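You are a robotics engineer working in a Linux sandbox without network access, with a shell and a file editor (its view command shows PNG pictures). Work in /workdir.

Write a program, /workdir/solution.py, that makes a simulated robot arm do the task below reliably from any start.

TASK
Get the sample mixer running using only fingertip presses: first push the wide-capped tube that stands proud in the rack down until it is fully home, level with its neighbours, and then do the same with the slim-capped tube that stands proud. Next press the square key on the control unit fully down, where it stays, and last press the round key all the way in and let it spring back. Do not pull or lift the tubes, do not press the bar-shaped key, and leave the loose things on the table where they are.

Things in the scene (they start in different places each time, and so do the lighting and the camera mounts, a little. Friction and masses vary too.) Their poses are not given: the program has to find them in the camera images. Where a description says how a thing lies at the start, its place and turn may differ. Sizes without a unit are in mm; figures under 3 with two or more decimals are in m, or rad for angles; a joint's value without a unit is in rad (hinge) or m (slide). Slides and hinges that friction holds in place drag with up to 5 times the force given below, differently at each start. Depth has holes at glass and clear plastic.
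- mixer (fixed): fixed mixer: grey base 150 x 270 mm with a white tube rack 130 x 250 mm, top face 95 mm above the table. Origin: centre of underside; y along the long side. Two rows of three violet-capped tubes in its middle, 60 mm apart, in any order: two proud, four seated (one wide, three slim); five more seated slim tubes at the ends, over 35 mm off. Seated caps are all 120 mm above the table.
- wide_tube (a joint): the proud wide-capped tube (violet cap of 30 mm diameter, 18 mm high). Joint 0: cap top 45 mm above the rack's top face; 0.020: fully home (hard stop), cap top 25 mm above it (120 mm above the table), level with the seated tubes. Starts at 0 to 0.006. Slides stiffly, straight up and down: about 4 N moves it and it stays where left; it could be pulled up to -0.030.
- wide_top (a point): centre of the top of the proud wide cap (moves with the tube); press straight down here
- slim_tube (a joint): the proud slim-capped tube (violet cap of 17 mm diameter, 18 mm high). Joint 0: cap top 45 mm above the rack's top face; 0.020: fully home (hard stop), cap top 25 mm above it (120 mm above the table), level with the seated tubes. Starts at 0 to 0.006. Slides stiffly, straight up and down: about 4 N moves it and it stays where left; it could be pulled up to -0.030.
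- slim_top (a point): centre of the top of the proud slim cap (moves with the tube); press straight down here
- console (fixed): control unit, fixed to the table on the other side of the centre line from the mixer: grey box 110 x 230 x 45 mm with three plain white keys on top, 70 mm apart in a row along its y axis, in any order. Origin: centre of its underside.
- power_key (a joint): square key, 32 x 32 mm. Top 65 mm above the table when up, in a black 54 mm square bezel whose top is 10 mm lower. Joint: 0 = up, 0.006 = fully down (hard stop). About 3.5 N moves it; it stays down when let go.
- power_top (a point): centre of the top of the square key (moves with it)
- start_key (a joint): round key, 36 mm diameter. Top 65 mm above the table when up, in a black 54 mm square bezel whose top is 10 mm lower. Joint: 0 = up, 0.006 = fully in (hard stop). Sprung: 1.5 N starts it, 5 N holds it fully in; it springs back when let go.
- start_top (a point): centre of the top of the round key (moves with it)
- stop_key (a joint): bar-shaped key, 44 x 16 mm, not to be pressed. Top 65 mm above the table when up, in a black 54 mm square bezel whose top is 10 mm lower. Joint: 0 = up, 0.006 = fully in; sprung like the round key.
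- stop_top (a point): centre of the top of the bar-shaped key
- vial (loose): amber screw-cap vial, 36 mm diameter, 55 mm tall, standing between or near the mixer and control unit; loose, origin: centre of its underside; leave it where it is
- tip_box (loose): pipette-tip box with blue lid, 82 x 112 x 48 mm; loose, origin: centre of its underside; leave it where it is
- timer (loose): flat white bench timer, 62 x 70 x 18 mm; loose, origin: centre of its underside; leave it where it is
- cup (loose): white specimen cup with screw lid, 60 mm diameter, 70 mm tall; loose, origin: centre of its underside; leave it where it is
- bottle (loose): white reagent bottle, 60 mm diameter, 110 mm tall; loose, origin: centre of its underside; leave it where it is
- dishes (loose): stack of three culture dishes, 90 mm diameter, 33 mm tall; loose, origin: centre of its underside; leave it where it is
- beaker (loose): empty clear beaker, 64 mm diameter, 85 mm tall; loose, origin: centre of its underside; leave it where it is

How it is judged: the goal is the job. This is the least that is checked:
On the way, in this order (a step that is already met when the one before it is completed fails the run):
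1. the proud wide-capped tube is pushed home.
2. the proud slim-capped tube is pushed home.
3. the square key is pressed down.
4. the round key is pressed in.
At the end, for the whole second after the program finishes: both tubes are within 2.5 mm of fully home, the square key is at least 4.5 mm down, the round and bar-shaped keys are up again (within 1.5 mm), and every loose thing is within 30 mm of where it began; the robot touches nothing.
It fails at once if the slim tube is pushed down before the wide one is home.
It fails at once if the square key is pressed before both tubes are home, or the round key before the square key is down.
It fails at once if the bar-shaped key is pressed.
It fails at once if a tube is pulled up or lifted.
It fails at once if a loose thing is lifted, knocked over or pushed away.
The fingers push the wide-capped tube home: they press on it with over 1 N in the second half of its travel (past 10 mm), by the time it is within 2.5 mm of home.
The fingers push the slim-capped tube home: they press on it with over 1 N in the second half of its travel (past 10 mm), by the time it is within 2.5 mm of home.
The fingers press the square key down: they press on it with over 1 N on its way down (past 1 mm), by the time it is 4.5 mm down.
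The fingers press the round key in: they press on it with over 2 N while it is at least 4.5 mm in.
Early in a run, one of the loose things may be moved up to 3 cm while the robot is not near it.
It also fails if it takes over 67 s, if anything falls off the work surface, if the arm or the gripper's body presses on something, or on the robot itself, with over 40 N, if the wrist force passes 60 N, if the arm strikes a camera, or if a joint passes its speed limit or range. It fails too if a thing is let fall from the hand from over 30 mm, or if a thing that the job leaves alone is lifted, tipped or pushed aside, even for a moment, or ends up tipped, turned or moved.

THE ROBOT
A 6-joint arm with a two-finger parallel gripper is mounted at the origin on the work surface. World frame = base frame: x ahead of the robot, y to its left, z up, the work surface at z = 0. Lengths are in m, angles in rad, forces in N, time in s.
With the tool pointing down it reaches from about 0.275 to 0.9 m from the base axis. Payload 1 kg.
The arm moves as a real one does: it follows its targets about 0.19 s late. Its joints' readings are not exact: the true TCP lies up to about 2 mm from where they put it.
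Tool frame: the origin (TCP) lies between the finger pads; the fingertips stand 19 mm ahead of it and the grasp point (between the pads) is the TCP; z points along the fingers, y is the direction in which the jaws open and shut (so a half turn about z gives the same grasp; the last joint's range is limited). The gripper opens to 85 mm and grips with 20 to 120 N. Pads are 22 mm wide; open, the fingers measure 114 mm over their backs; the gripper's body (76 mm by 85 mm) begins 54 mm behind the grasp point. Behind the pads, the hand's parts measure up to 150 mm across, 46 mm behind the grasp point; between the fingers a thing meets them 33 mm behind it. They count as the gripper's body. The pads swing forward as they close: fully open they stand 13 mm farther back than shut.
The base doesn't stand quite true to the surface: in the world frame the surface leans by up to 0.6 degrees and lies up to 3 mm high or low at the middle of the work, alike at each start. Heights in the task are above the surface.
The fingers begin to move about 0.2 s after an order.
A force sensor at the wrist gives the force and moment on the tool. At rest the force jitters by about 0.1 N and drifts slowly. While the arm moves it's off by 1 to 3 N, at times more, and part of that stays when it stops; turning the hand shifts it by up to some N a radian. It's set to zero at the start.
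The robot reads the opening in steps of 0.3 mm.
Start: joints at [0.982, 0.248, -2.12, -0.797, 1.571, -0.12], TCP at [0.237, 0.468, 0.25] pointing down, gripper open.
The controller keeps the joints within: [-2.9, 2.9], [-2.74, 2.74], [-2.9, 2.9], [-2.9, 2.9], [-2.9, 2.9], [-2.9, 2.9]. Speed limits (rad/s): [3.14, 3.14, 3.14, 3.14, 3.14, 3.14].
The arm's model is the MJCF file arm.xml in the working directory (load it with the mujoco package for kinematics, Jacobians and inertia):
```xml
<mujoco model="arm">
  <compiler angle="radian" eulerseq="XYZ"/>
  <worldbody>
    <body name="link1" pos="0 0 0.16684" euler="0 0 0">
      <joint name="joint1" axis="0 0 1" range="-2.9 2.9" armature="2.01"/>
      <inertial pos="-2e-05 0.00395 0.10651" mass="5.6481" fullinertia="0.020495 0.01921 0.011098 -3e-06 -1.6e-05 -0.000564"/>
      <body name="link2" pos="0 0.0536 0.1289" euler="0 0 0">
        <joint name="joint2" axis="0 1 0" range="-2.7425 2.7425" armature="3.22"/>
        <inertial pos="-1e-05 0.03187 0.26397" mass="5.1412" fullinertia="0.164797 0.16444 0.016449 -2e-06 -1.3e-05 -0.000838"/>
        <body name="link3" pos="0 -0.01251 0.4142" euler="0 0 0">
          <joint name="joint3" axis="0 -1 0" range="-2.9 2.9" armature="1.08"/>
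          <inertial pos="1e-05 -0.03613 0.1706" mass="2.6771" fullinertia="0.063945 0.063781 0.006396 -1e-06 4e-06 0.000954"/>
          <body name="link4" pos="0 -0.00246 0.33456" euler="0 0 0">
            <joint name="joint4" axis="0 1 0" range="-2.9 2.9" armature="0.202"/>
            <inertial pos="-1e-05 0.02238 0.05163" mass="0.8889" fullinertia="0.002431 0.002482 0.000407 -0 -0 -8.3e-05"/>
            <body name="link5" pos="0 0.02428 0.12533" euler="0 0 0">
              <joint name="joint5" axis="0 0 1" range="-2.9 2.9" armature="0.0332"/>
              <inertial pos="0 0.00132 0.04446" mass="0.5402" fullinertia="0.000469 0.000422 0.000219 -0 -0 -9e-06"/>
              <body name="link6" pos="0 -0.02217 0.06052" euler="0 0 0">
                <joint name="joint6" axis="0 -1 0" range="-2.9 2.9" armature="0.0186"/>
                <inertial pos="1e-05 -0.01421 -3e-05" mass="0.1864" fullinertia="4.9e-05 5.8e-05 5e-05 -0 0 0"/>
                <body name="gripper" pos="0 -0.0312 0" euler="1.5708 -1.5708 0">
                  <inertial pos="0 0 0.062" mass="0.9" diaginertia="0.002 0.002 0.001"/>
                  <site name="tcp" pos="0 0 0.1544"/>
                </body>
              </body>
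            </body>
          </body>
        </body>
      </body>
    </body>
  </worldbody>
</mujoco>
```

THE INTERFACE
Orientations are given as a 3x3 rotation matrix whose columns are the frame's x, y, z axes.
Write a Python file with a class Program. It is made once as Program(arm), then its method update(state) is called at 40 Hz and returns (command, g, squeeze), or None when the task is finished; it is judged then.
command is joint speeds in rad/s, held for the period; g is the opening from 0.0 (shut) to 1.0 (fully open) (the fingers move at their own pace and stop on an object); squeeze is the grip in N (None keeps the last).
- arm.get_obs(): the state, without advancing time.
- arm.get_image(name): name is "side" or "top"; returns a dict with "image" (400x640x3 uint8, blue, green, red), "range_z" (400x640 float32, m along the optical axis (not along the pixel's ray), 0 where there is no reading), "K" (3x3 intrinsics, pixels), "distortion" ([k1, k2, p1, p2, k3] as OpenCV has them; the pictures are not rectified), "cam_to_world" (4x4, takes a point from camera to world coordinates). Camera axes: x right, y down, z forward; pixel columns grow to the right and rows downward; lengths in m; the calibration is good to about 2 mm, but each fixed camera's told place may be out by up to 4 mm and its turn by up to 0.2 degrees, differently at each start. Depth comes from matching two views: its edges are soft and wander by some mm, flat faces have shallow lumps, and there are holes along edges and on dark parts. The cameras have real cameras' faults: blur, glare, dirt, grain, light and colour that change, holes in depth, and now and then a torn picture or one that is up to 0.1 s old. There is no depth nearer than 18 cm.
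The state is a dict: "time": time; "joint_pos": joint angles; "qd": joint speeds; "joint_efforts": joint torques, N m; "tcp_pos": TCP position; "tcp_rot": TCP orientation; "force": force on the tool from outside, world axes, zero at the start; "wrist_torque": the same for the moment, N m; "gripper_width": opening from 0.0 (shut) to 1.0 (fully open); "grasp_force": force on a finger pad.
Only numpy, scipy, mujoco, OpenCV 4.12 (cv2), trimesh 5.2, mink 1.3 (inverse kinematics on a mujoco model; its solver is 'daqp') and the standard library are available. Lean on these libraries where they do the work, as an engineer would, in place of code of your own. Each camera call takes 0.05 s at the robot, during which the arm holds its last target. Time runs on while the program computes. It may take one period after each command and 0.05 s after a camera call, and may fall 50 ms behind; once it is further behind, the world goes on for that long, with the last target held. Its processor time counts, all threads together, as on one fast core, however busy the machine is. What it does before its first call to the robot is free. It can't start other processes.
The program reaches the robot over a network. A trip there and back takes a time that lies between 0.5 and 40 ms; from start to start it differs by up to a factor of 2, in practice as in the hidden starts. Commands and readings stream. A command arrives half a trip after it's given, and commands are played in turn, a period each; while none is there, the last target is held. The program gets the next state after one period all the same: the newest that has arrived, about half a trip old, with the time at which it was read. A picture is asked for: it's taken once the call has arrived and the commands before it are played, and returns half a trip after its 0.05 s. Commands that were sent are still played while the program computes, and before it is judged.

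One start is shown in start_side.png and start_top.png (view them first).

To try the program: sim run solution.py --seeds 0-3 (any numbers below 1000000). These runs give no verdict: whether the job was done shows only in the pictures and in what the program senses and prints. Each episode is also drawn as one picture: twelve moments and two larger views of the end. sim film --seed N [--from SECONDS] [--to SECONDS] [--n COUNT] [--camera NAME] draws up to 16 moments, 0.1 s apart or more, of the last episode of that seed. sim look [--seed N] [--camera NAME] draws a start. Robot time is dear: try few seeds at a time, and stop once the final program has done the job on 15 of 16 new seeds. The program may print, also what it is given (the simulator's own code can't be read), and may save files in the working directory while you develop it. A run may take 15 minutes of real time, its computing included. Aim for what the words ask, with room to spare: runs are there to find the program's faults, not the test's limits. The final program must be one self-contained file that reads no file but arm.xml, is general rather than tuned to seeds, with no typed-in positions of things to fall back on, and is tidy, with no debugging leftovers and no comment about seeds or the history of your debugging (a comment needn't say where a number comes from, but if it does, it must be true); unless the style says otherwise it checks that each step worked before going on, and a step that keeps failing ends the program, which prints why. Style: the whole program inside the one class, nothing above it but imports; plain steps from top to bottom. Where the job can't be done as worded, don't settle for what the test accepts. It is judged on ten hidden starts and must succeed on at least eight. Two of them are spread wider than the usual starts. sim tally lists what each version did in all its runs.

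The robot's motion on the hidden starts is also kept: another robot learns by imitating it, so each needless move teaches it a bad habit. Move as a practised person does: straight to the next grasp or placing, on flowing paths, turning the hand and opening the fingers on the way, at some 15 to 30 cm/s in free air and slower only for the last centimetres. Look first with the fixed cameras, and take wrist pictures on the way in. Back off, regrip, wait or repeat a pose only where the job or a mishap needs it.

View /workdir/start_side.png

View /workdir/start_top.png

```bash
cd /workdir; ls -la; sim --help; sim run --help; sim look --help; nproc; python -V
```

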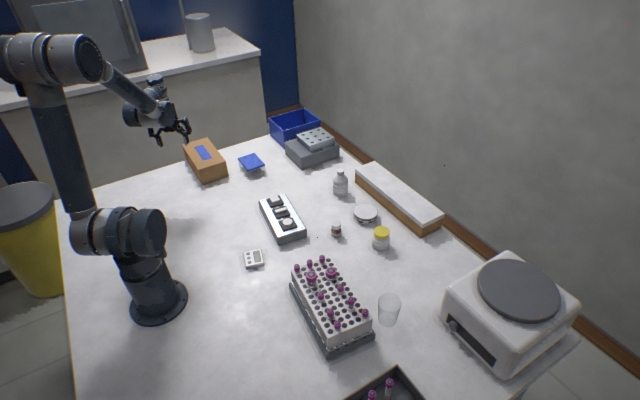

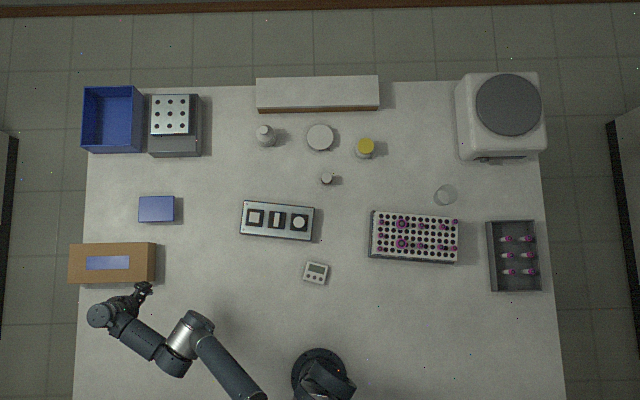

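```text
total 744
drwxr-xr-x  3 agent agent   4096 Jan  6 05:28 .
drwxr-xr-x 23 root  root    4096 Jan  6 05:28 ..
-rw-r--r--  1 agent agent   2079 Jan  1  1970 arm.xml
drwxr-xr-x  2 agent agent   4096 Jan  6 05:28 pics
-rw-r--r--  1 agent agent 316782 Jan  1  1970 start_side.png
-rw-r--r--  1 agent agent 424033 Jan  1  1970 start_top.png
usage: sim [-h] {run,look,film,tally} ...

positional arguments:
  {run,look,film,tally}

options:
  -h, --help            show this help message and exit
usage: sim run [-h] [--seeds SEEDS] [--film] program

positional arguments:
  program

options:
  -h, --help     show this help message and exit
  --seeds SEEDS
  --film
usage: sim look [-h] [--seed SEED] [--camera CAMERA]

options:
  -h, --help       show this help message and exit
  --seed SEED
  --camera CAMERA
4
Python 3.13.15
```

```bash
cd /workdir; mkdir -p data; cat > grab.py <<'E'
import numpy as np, pickle, time
class Program:
    def __init__(s, arm): s.arm=arm
    def update(s, st):
        d={'st':st,'top':[],'side':[]}
        for i in range(5):
            for n in('top','side'): d[n].append(s.arm.get_image(n))
        f='data/g_%d.pkl'%time.time_ns()
        pickle.dump(d,open(f,'wb')); print(f, s.arm.get_obs()['time'])
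        return None
E
sim run grab.py --seeds 0-7; ls data pics; python -c "
import pickle,glob,numpy as np
np.set_printoptions(precision=4,suppress=True)
for f in sorted(glob.glob('data/g*'))[:2]:
  d=pickle.load(open(f,'rb'));print(d['st'])
  for n in('top','side'):
    i=d[n][0];print(i.keys(),i['K'],i['distortion'],i['cam_to_world'],sep='\n')
"
```

```text
seed 0: ran (1.83 s)
  peaks (forces smoothed over 0.04 s; joint_speed as a share of its limit): {'wrist_N': 0.04, 'joint_speed': 0.0}
  printed:
    data/g_1799213367326977046.pkl 0.5333
seed 1: ran (1.82 s)
  peaks (forces smoothed over 0.04 s; joint_speed as a share of its limit): {'wrist_N': 0.04, 'joint_speed': 0.0}
  printed:
    data/g_1799213367381113703.pkl 0.525
seed 2: ran (1.82 s)
  peaks (forces smoothed over 0.04 s; joint_speed as a share of its limit): {'wrist_N': 0.04, 'joint_speed': 0.0}
  printed:
    data/g_1799213367640232248.pkl 0.525
seed 3: ran (1.82 s)
  peaks (forces smoothed over 0.04 s; joint_speed as a share of its limit): {'wrist_N': 0.04, 'joint_speed': 0.0}
  printed:
    data/g_1799213367690771395.pkl 0.525
seed 4: ran (1.82 s)
  peaks (forces smoothed over 0.04 s; joint_speed as a share of its limit): {'wrist_N': 0.04, 'joint_speed': 0.0}
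  printed:
    data/g_1799213372962674370.pkl 0.5167
seed 5: ran (1.82 s)
  peaks (forces smoothed over 0.04 s; joint_speed as a share of its limit): {'wrist_N': 0.04, 'joint_speed': 0.0}
  printed:
    data/g_1799213372931350122.pkl 0.525
seed 6: ran (1.83 s)
  peaks (forces smoothed over 0.04 s; joint_speed as a share of its limit): {'wrist_N': 0.04, 'joint_speed': 0.0}
  printed:
    data/g_1799213373263450792.pkl 0.5333
seed 7: ran (1.83 s)
  peaks (forces smoothed over 0.04 s; joint_speed as a share of its limit): {'wrist_N': 0.04, 'joint_speed': 0.0}
  printed:
    data/g_1799213373661242309.pkl 0.5333
8 run
data:
g_1799213367326977046.pkl
g_1799213367381113703.pkl
g_1799213367640232248.pkl
g_1799213367690771395.pkl
g_1799213372931350122.pkl
g_1799213372962674370.pkl
g_1799213373263450792.pkl
g_1799213373661242309.pkl

pics:
{'time': 0.0, 'joint_pos': array([ 0.9818,  0.2476, -2.1267, -0.7908,  1.5708, -0.1201]), 'qd': array([ 0.0004, -0.0005, -0.0034, -0.001 , -0.0036, -0.    ]), 'joint_efforts': array([  0.1586, -27.5771,  11.8353,  -3.4342,   0.0066,   0.0029]), 'tcp_pos': array([0.2349, 0.4648, 0.2464]), 'tcp_rot': array([[ 0.4518,  0.8921, -0.007 ],
       [ 0.892 , -0.4518, -0.0106],
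       [-0.0127, -0.0015, -0.9999]]), 'force': array([0., 0., 0.]), 'wrist_torque': array([-0.    , -0.0004,  0.0003]), 'grasp_force': 0.0, 'gripper_width': 0.9991803278688525}
dict_keys(['image', 'range_z', 'K', 'distortion', 'cam_to_world'])
[[489.59   0.   316.41]
 [  0.   489.59 177.19]
 [  0.     0.     1.  ]]
[0. 0. 0. 0. 0.]
[[-0.02   -0.9766  0.214   0.279 ]
 [-0.9998  0.0188 -0.0075 -0.0007]
 [ 0.0032 -0.2141 -0.9768  1.5486]
 [ 0.      0.      0.      1.    ]]
dict_keys(['image', 'range_z', 'K', 'distortion', 'cam_to_world'])
[[390.7    0.   324.14]
 [  0.   390.15 202.49]
 [  0.     0.     1.  ]]
[-0.0551  0.0623 -0.0006  0.0009 -0.0206]
[[ 0.8497 -0.323   0.4168  0.0471]
 [-0.5271 -0.5439  0.653  -0.8745]
 [ 0.0158 -0.7745 -0.6324  0.9417]
 [ 0.      0.      0.      1.    ]]
{'time': 0.0, 'joint_pos': array([ 0.9819,  0.2476, -2.1267, -0.7908,  1.5708, -0.1201]), 'qd': array([-0.0017,  0.001 , -0.0029,  0.0001,  0.0023,  0.0026]), 'joint_efforts': array([  0.1601, -27.5864,  11.8387,  -3.4331,   0.0144,   0.0066]), 'tcp_pos': array([0.2348, 0.4648, 0.2463]), 'tcp_rot': array([[ 0.4518,  0.8921, -0.0071],
       [ 0.892 , -0.4519, -0.0107],
       [-0.0127, -0.0015, -0.9999]]), 'force': array([0., 0., 0.]), 'wrist_torque': array([0.0051, 0.0034, 0.0019]), 'grasp_force': 0.0, 'gripper_width': 0.9991803278688525}
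dict_keys(['image', 'range_z', 'K', 'distortion', 'cam_to_world'])
[[489.59   0.   316.41]
 [  0.   489.59 177.19]
 [  0.     0.     1.  ]]
[0. 0. 0. 0. 0.]
[[-0.0357 -0.9749  0.2197  0.2638]
 [-0.9994  0.0355 -0.0049  0.0093]
 [-0.003  -0.2197 -0.9756  1.5711]
 [ 0.      0.      0.      1.    ]]
dict_keys(['image', 'range_z', 'K', 'distortion', 'cam_to_world'])
[[390.7    0.   324.14]
 [  0.   390.15 202.49]
 [  0.     0.     1.  ]]
[-0.0551  0.0623 -0.0006  0.0009 -0.0206]
[[ 0.8377 -0.3579  0.4125  0.0466]
 [-0.5459 -0.5312  0.648  -0.8599]
 [-0.0128 -0.768  -0.6403  0.9558]
 [ 0.      0.      0.      1.    ]]
```

```bash
cd /workdir; cat > view.py <<'E'
import pickle,glob,numpy as np,cv2
fs=sorted(glob.glob('data/g*'))
D=[pickle.load(open(f,'rb')) for f in fs]
cv2.imwrite('a.png',np.vstack([np.hstack([D[i]['top'][0]['image'],D[i+1]['top'][0]['image'],D[i+2]['top'][0]['image']]) for i in (0,3,5)]))
def hmap(i):
    K=i['K'];u,v=np.meshgrid(np.arange(640.),np.arange(400.))
    n=cv2.undistortPoints(np.stack([u,v],-1).reshape(-1,1,2),K,i['distortion']).reshape(400,640,2)
    z=i['range_z'];p=np.dstack([n*z[...,None],z]);T=i['cam_to_world']
    w=p@T[:3,:3].T+T[:3,3]
    c=cv2.applyColorMap(np.clip((w[...,2]+.01)/.17*255,0,255).astype(np.uint8),cv2.COLORMAP_TURBO);c[z==0]=0
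    return c
d=D[0]
def up(a,s): return cv2.resize(a,None,fx=s,fy=s,interpolation=cv2.INTER_NEAREST)
i=d['top'][0];m=np.median([x['image'] for x in d['top']],0).astype(np.uint8)
cv2.imwrite('b.png',np.vstack([up(x[180:280,220:480],6) for x in (i['image'],m,hmap(i))]))
i=d['side'][0];m=np.median([x['image'] for x in d['side']],0).astype(np.uint8)
cv2.imwrite('c.png',np.hstack([up(x[180:370,240:400],6) for x in (m,hmap(i))]))
E
python view.py
```

View /workdir/a.png

View /workdir/b.png

View /workdir/c.png

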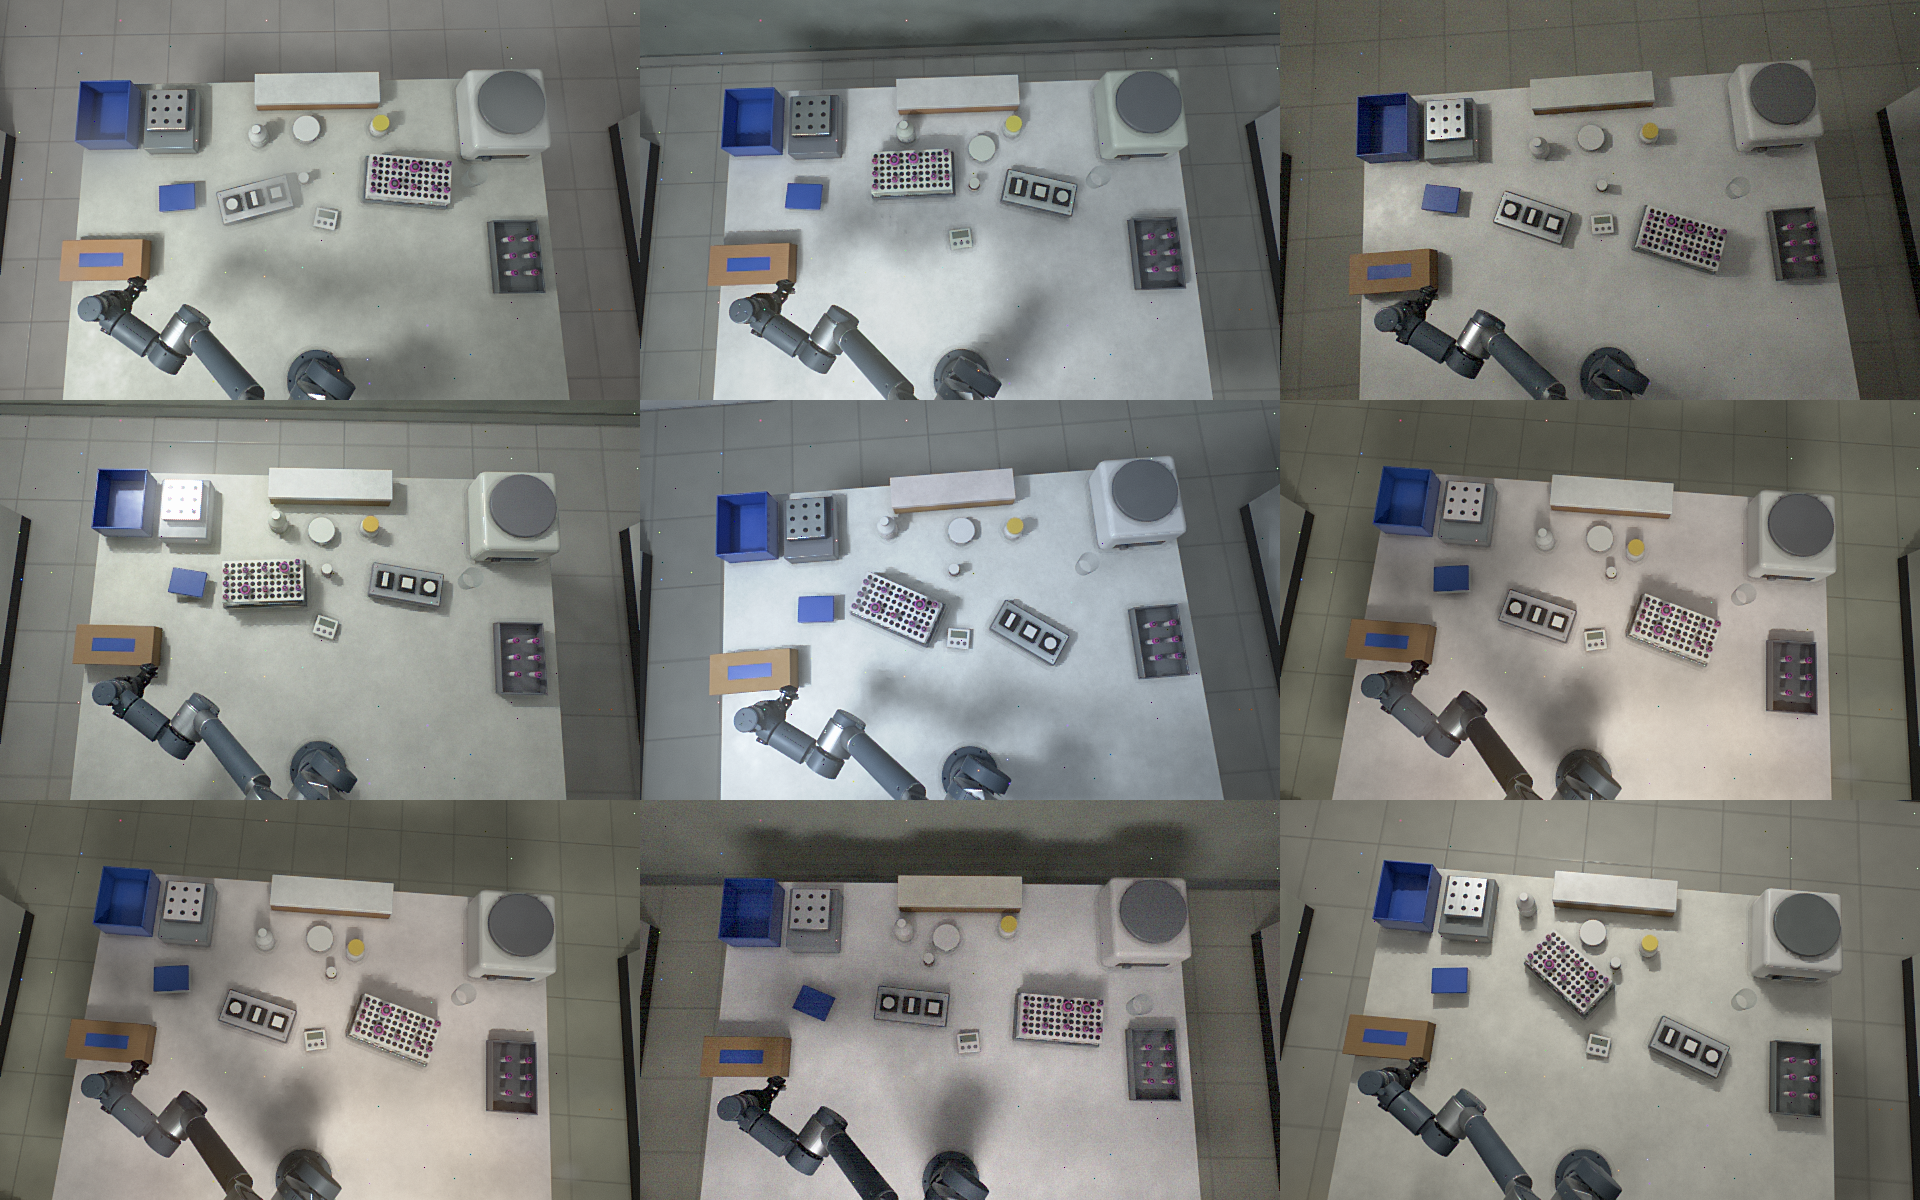

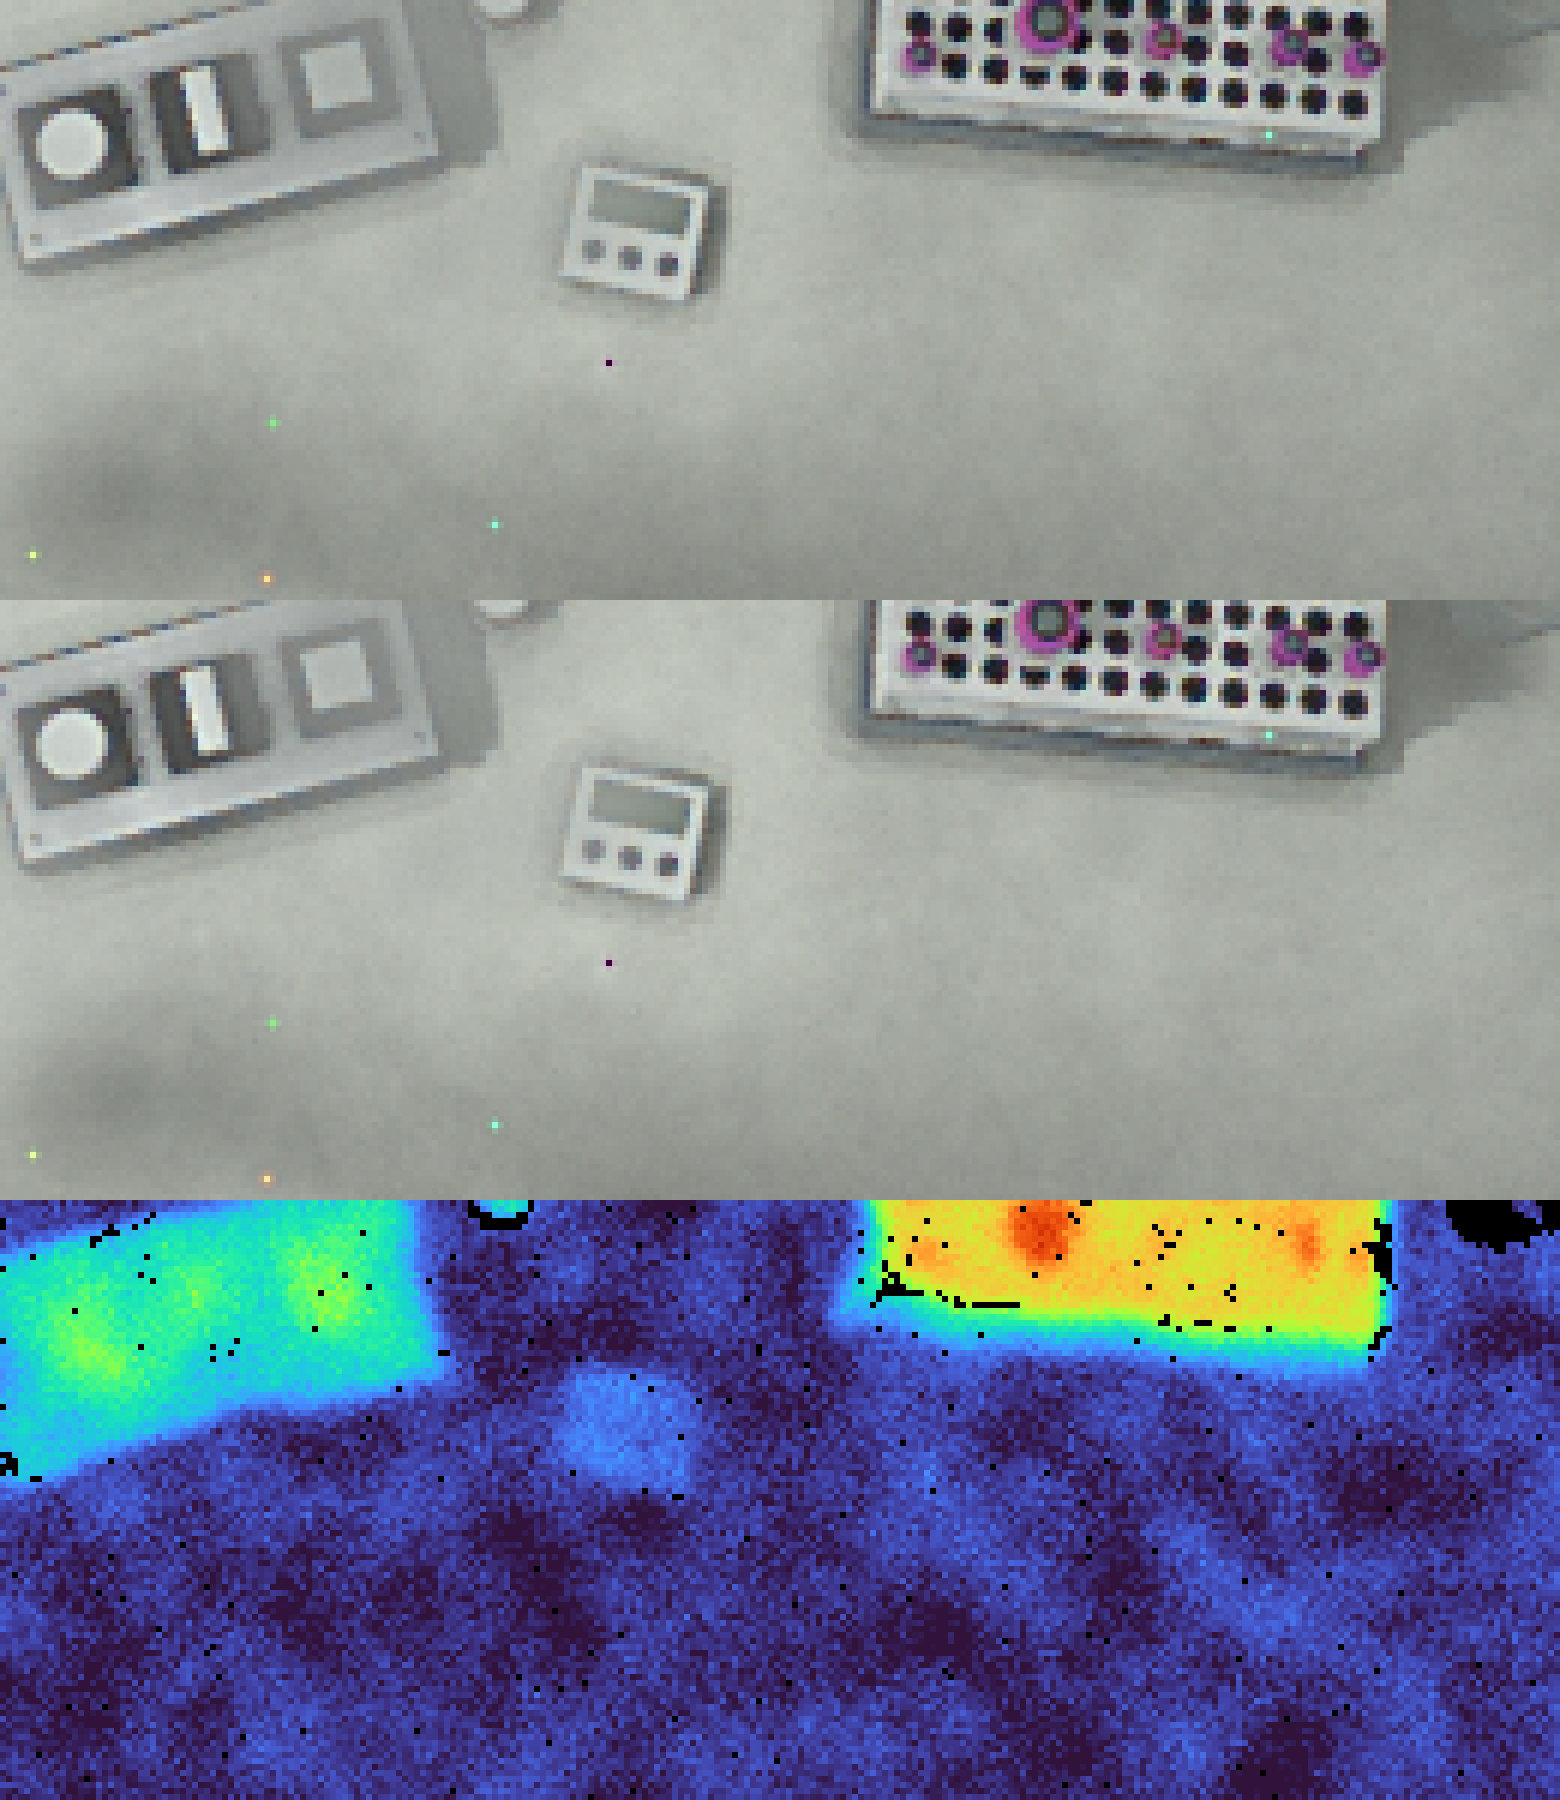

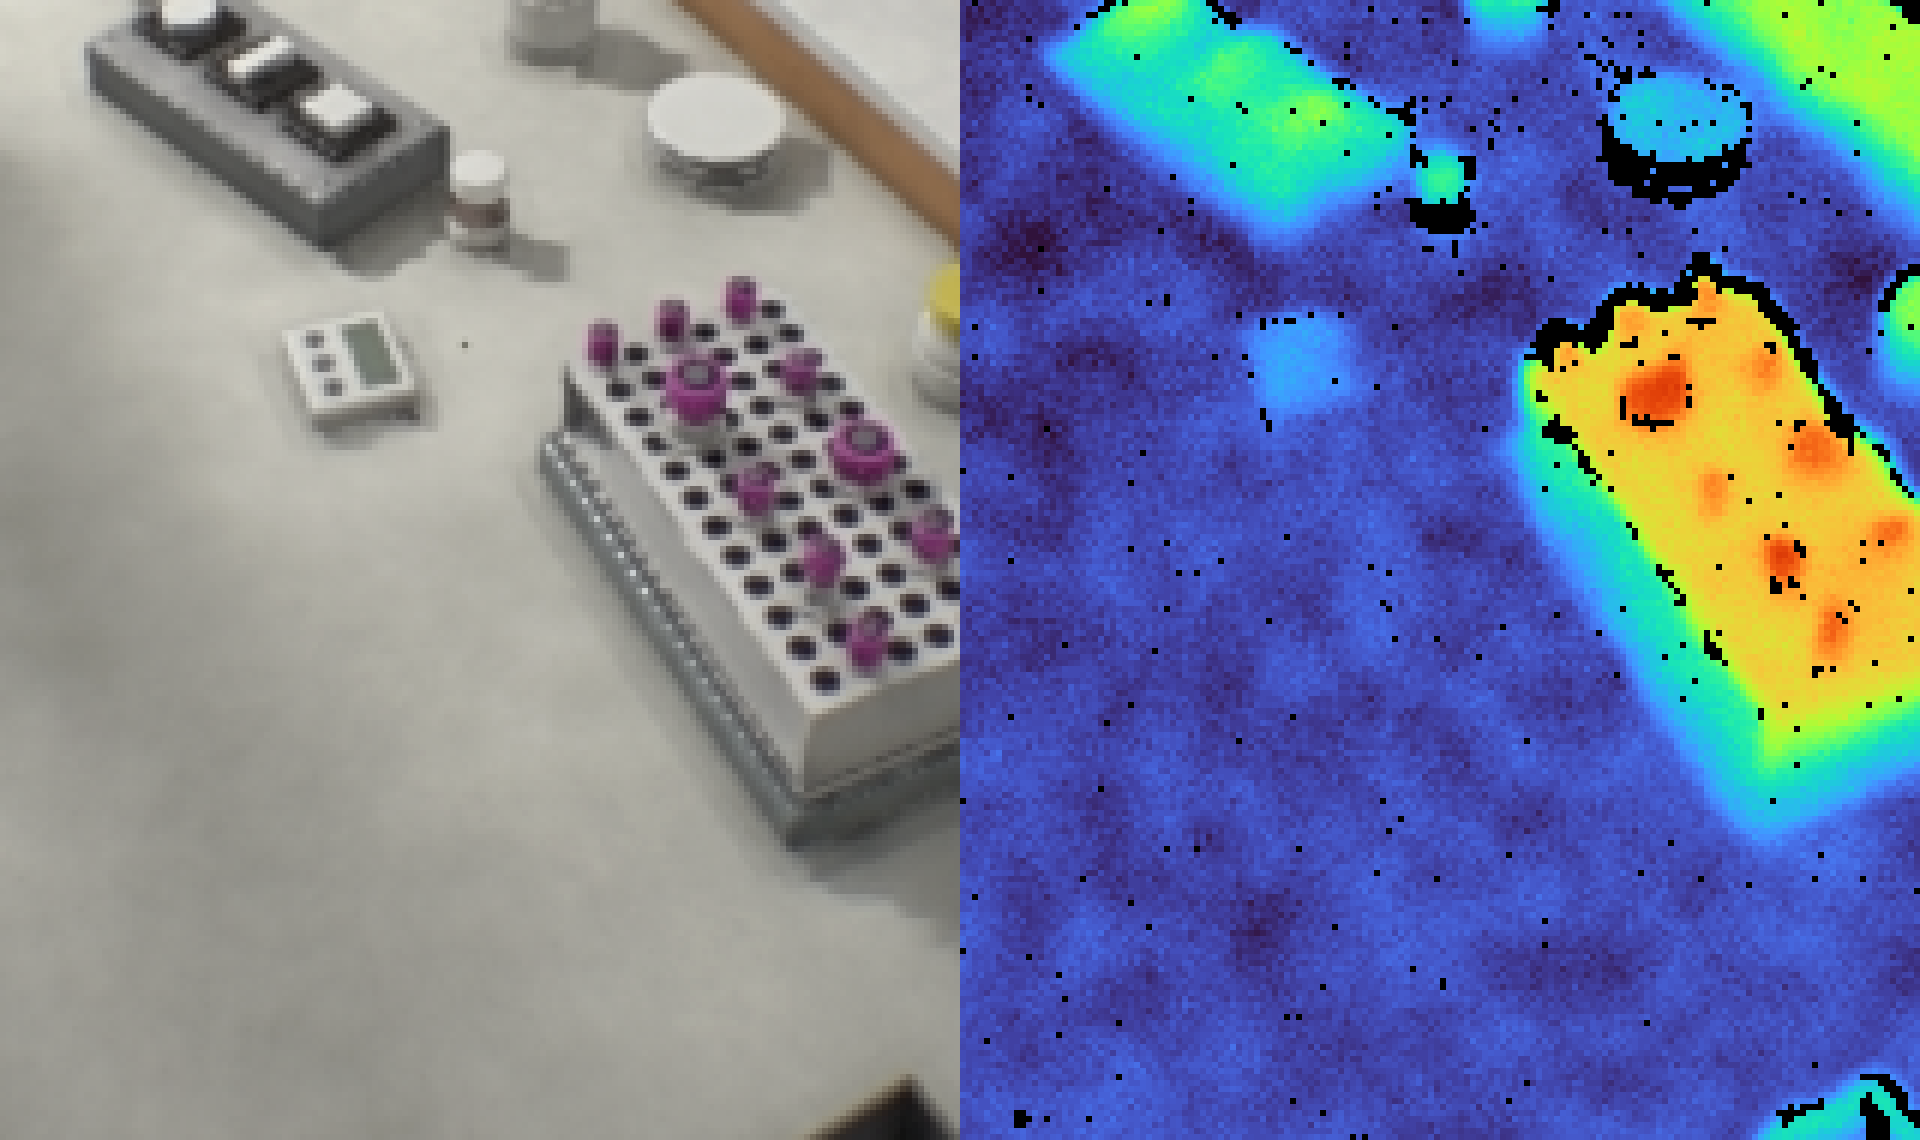

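```bash
cd /workdir; cat > p1.py <<'E'
import pickle,glob,numpy as np,cv2,time
from scipy import ndimage
np.set_printoptions(precision=4,suppress=True,linewidth=160)
D=[pickle.load(open(f,'rb')) for f in sorted(glob.glob('data/g*'))]
def fuse(sh):
    v=dict(sh[0]);v['image']=np.median([s['image'] for s in sh],0).astype(np.float32)
    z=np.array([s['range_z'] for s in sh]);n=(z>0).sum(0);z=z.sum(0)/np.maximum(n,1)
    u,w=np.meshgrid(np.arange(640.),np.arange(400.))
    r=cv2.undistortPoints(np.stack([u,w],-1).reshape(-1,1,2),v['K'],v['distortion']).reshape(400,640,2)
    T=v['cam_to_world'];p=np.dstack([r*z[...,None],z])@T[:3,:3].T+T[:3,3];v['p']=p;v['ok']=n>0
    return v
def proj(v,P):
    T=v['cam_to_world'];c=(P.reshape(-1,3)-T[:3,3])@T[:3,:3]
    return cv2.projectPoints(c,np.zeros(3),np.zeros(3),v['K'],v['distortion'])[0].reshape(P.shape[:-1]+(2,)).astype(np.float32)
def plane(v):
    p=v['p'][v['ok']];p=p[(p[:,0]>.2)&(p[:,0]<.8)&(abs(p[:,1])<.5)]
    c=np.zeros(3);A=np.c_[p[:,:2]-[.5,0],np.ones(len(p))]
    for t in(.025,.012,.008):
        m=abs(A@c-p[:,2])<t;c=np.linalg.lstsq(A[m],p[m,2],rcond=None)[0]
    return c
def boxes(v,c):
    p=v['p'][v['ok']];h=p[:,2]-np.c_[p[:,:2]-[.5,0],np.ones(len(p))]@c
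    res=[]
    for lo,hi,size in((.08,.15,(.13,.25)),(.033,.075,(.11,.23))):
        q=p[(h>lo)&(h<hi)];G=np.zeros((200,300),np.uint8);ij=((q[:,:2]-[0,-.75])/.005).astype(int)
        ij=ij[(ij>=0).all(1)&(ij<G.shape).all(1)];G[ij[:,0],ij[:,1]]=1
        G=cv2.morphologyEx(G,cv2.MORPH_OPEN,np.ones((5,5)))
        best=[]
        for ct in cv2.findContours(G,cv2.RETR_EXTERNAL,cv2.CHAIN_APPROX_NONE)[0]:
            (y,x),(a,b),an=cv2.minAreaRect(ct);an=np.radians(an)
            if a<b: a,b=b,a;an+=np.pi/2
            best.append((abs(a*.005-size[1])+abs(b*.005-size[0]),x*.005+.0025,y*.005-.7475,(-an+np.pi/2)%np.pi-np.pi/2))
        best.sort();res.append(best[0][1:]);print(np.array(best[:2]))
    return res
def ortho(v,pose,z,hx,hy,s=.001):
    X,Y=np.meshgrid(np.arange(-hx,hx,s),np.arange(-hy,hy,s),indexing='ij');c,n=np.cos(pose[2]),np.sin(pose[2])
    P=np.dstack([pose[0]+c*X-n*Y,pose[1]+n*X+c*Y,X*0]);P[...,2]=z+(P[...,:2]-[.5,0])@v['c'][:2]+v['c'][2]
    return cv2.remap(v['image'],proj(v,P),None,cv2.INTER_CUBIC)
if __name__=='__main__':
  R=[]
  for d in D:
    t,s=fuse(d['top']),fuse(d['side'])
    for v in(t,s): v['c']=plane(v)
    print('planes',t['c'],s['c'])
    r,c=boxes(t,t['c'])
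    R.append(np.hstack([ortho(v,p,z,.08,.15,.000625) for p,z in((r,.12),(c,.065)) for v in(t,s)]))
  cv2.imwrite('a.png',np.vstack(R))
E
python p1.py
```

View /workdir/a.png

```text
planes [ 0.0083 -0.0033 -0.0019] [ 0.0026 -0.0036  0.0022]
[[ 0.0082  0.5909 -0.2926 -0.1049]
 [ 0.12    0.8275  0.4525 -1.5708]]
[[0.0013 0.5455 0.1857 0.2247]
 [0.1343 0.7315 0.45   0.0435]]
planes [ 0.0081 -0.0022  0.0045] [ 0.0062 -0.0042 -0.0057]
[[ 0.0084  0.6224  0.1409  0.0244]
 [ 0.059   0.7001 -0.5786 -0.0831]]
[[ 0.0048  0.549  -0.2591 -0.245 ]
 [ 0.12    0.7225  0.4575  0.    ]]
planes [ 0.0094 -0.0057  0.0054] [ 0.0101 -0.0041  0.0055]
[[ 0.0006  0.3955 -0.2552 -0.3588]
 [ 0.13    0.8225  0.4525  0.    ]]
[[ 0.0051  0.5005  0.2007 -0.3488]
 [ 0.03    0.8925  0.0775  0.    ]]
planes [ 0.0066 -0.0071  0.0031] [ 0.0088 -0.0094  0.0043]
[[ 0.0084  0.5677  0.1802  0.0713]
 [ 0.0897  0.6832 -0.5898 -0.0244]]
[[ 0.0094  0.5747 -0.2703 -0.1504]
 [ 0.115   0.725   0.4475  0.    ]]
planes [ 0.006  -0.0052  0.0077] [ 0.0064 -0.004   0.0014]
[[ 0.0065  0.5153  0.1849 -0.49  ]
 [ 0.125   0.8125  0.45   -1.5708]]
[[ 0.0077  0.4079 -0.2204 -0.5791]
 [ 0.1244  0.7231  0.4475 -0.0384]]
planes [ 0.0039 -0.0046 -0.0032] [ 0.0052 -0.0031 -0.0036]
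[[ 0.0037  0.4632 -0.2454 -0.2573]
 [ 0.125   0.815   0.4525  0.    ]]
[[ 0.0034  0.4763  0.1857 -0.1882]
 [ 0.0385  0.8839  0.055   0.025 ]]
planes [ 0.0073 -0.0092  0.0068] [ 0.0097 -0.0064  0.0009]
[[ 0.0068  0.4832 -0.33   -0.0588]
 [ 0.085   0.6925 -0.59    0.    ]]
[[ 0.0052  0.5203  0.1244 -0.0739]
 [ 0.1153  0.7239  0.4473  0.037 ]]
planes [ 0.0097 -0.007  -0.0042] [ 0.0076 -0.005   0.0005]
[[ 0.007   0.6135  0.1043 -0.6375]
 [ 0.09    0.705  -0.58    0.    ]]
[[ 0.0029  0.4193 -0.2894 -0.3588]
 [ 0.12    0.7275  0.4525  0.    ]]
[ WARN:0@1.804] global loadsave.cpp:1063 imwrite_ Unsupported depth image for selected encoder is fallbacked to CV_8U.
```

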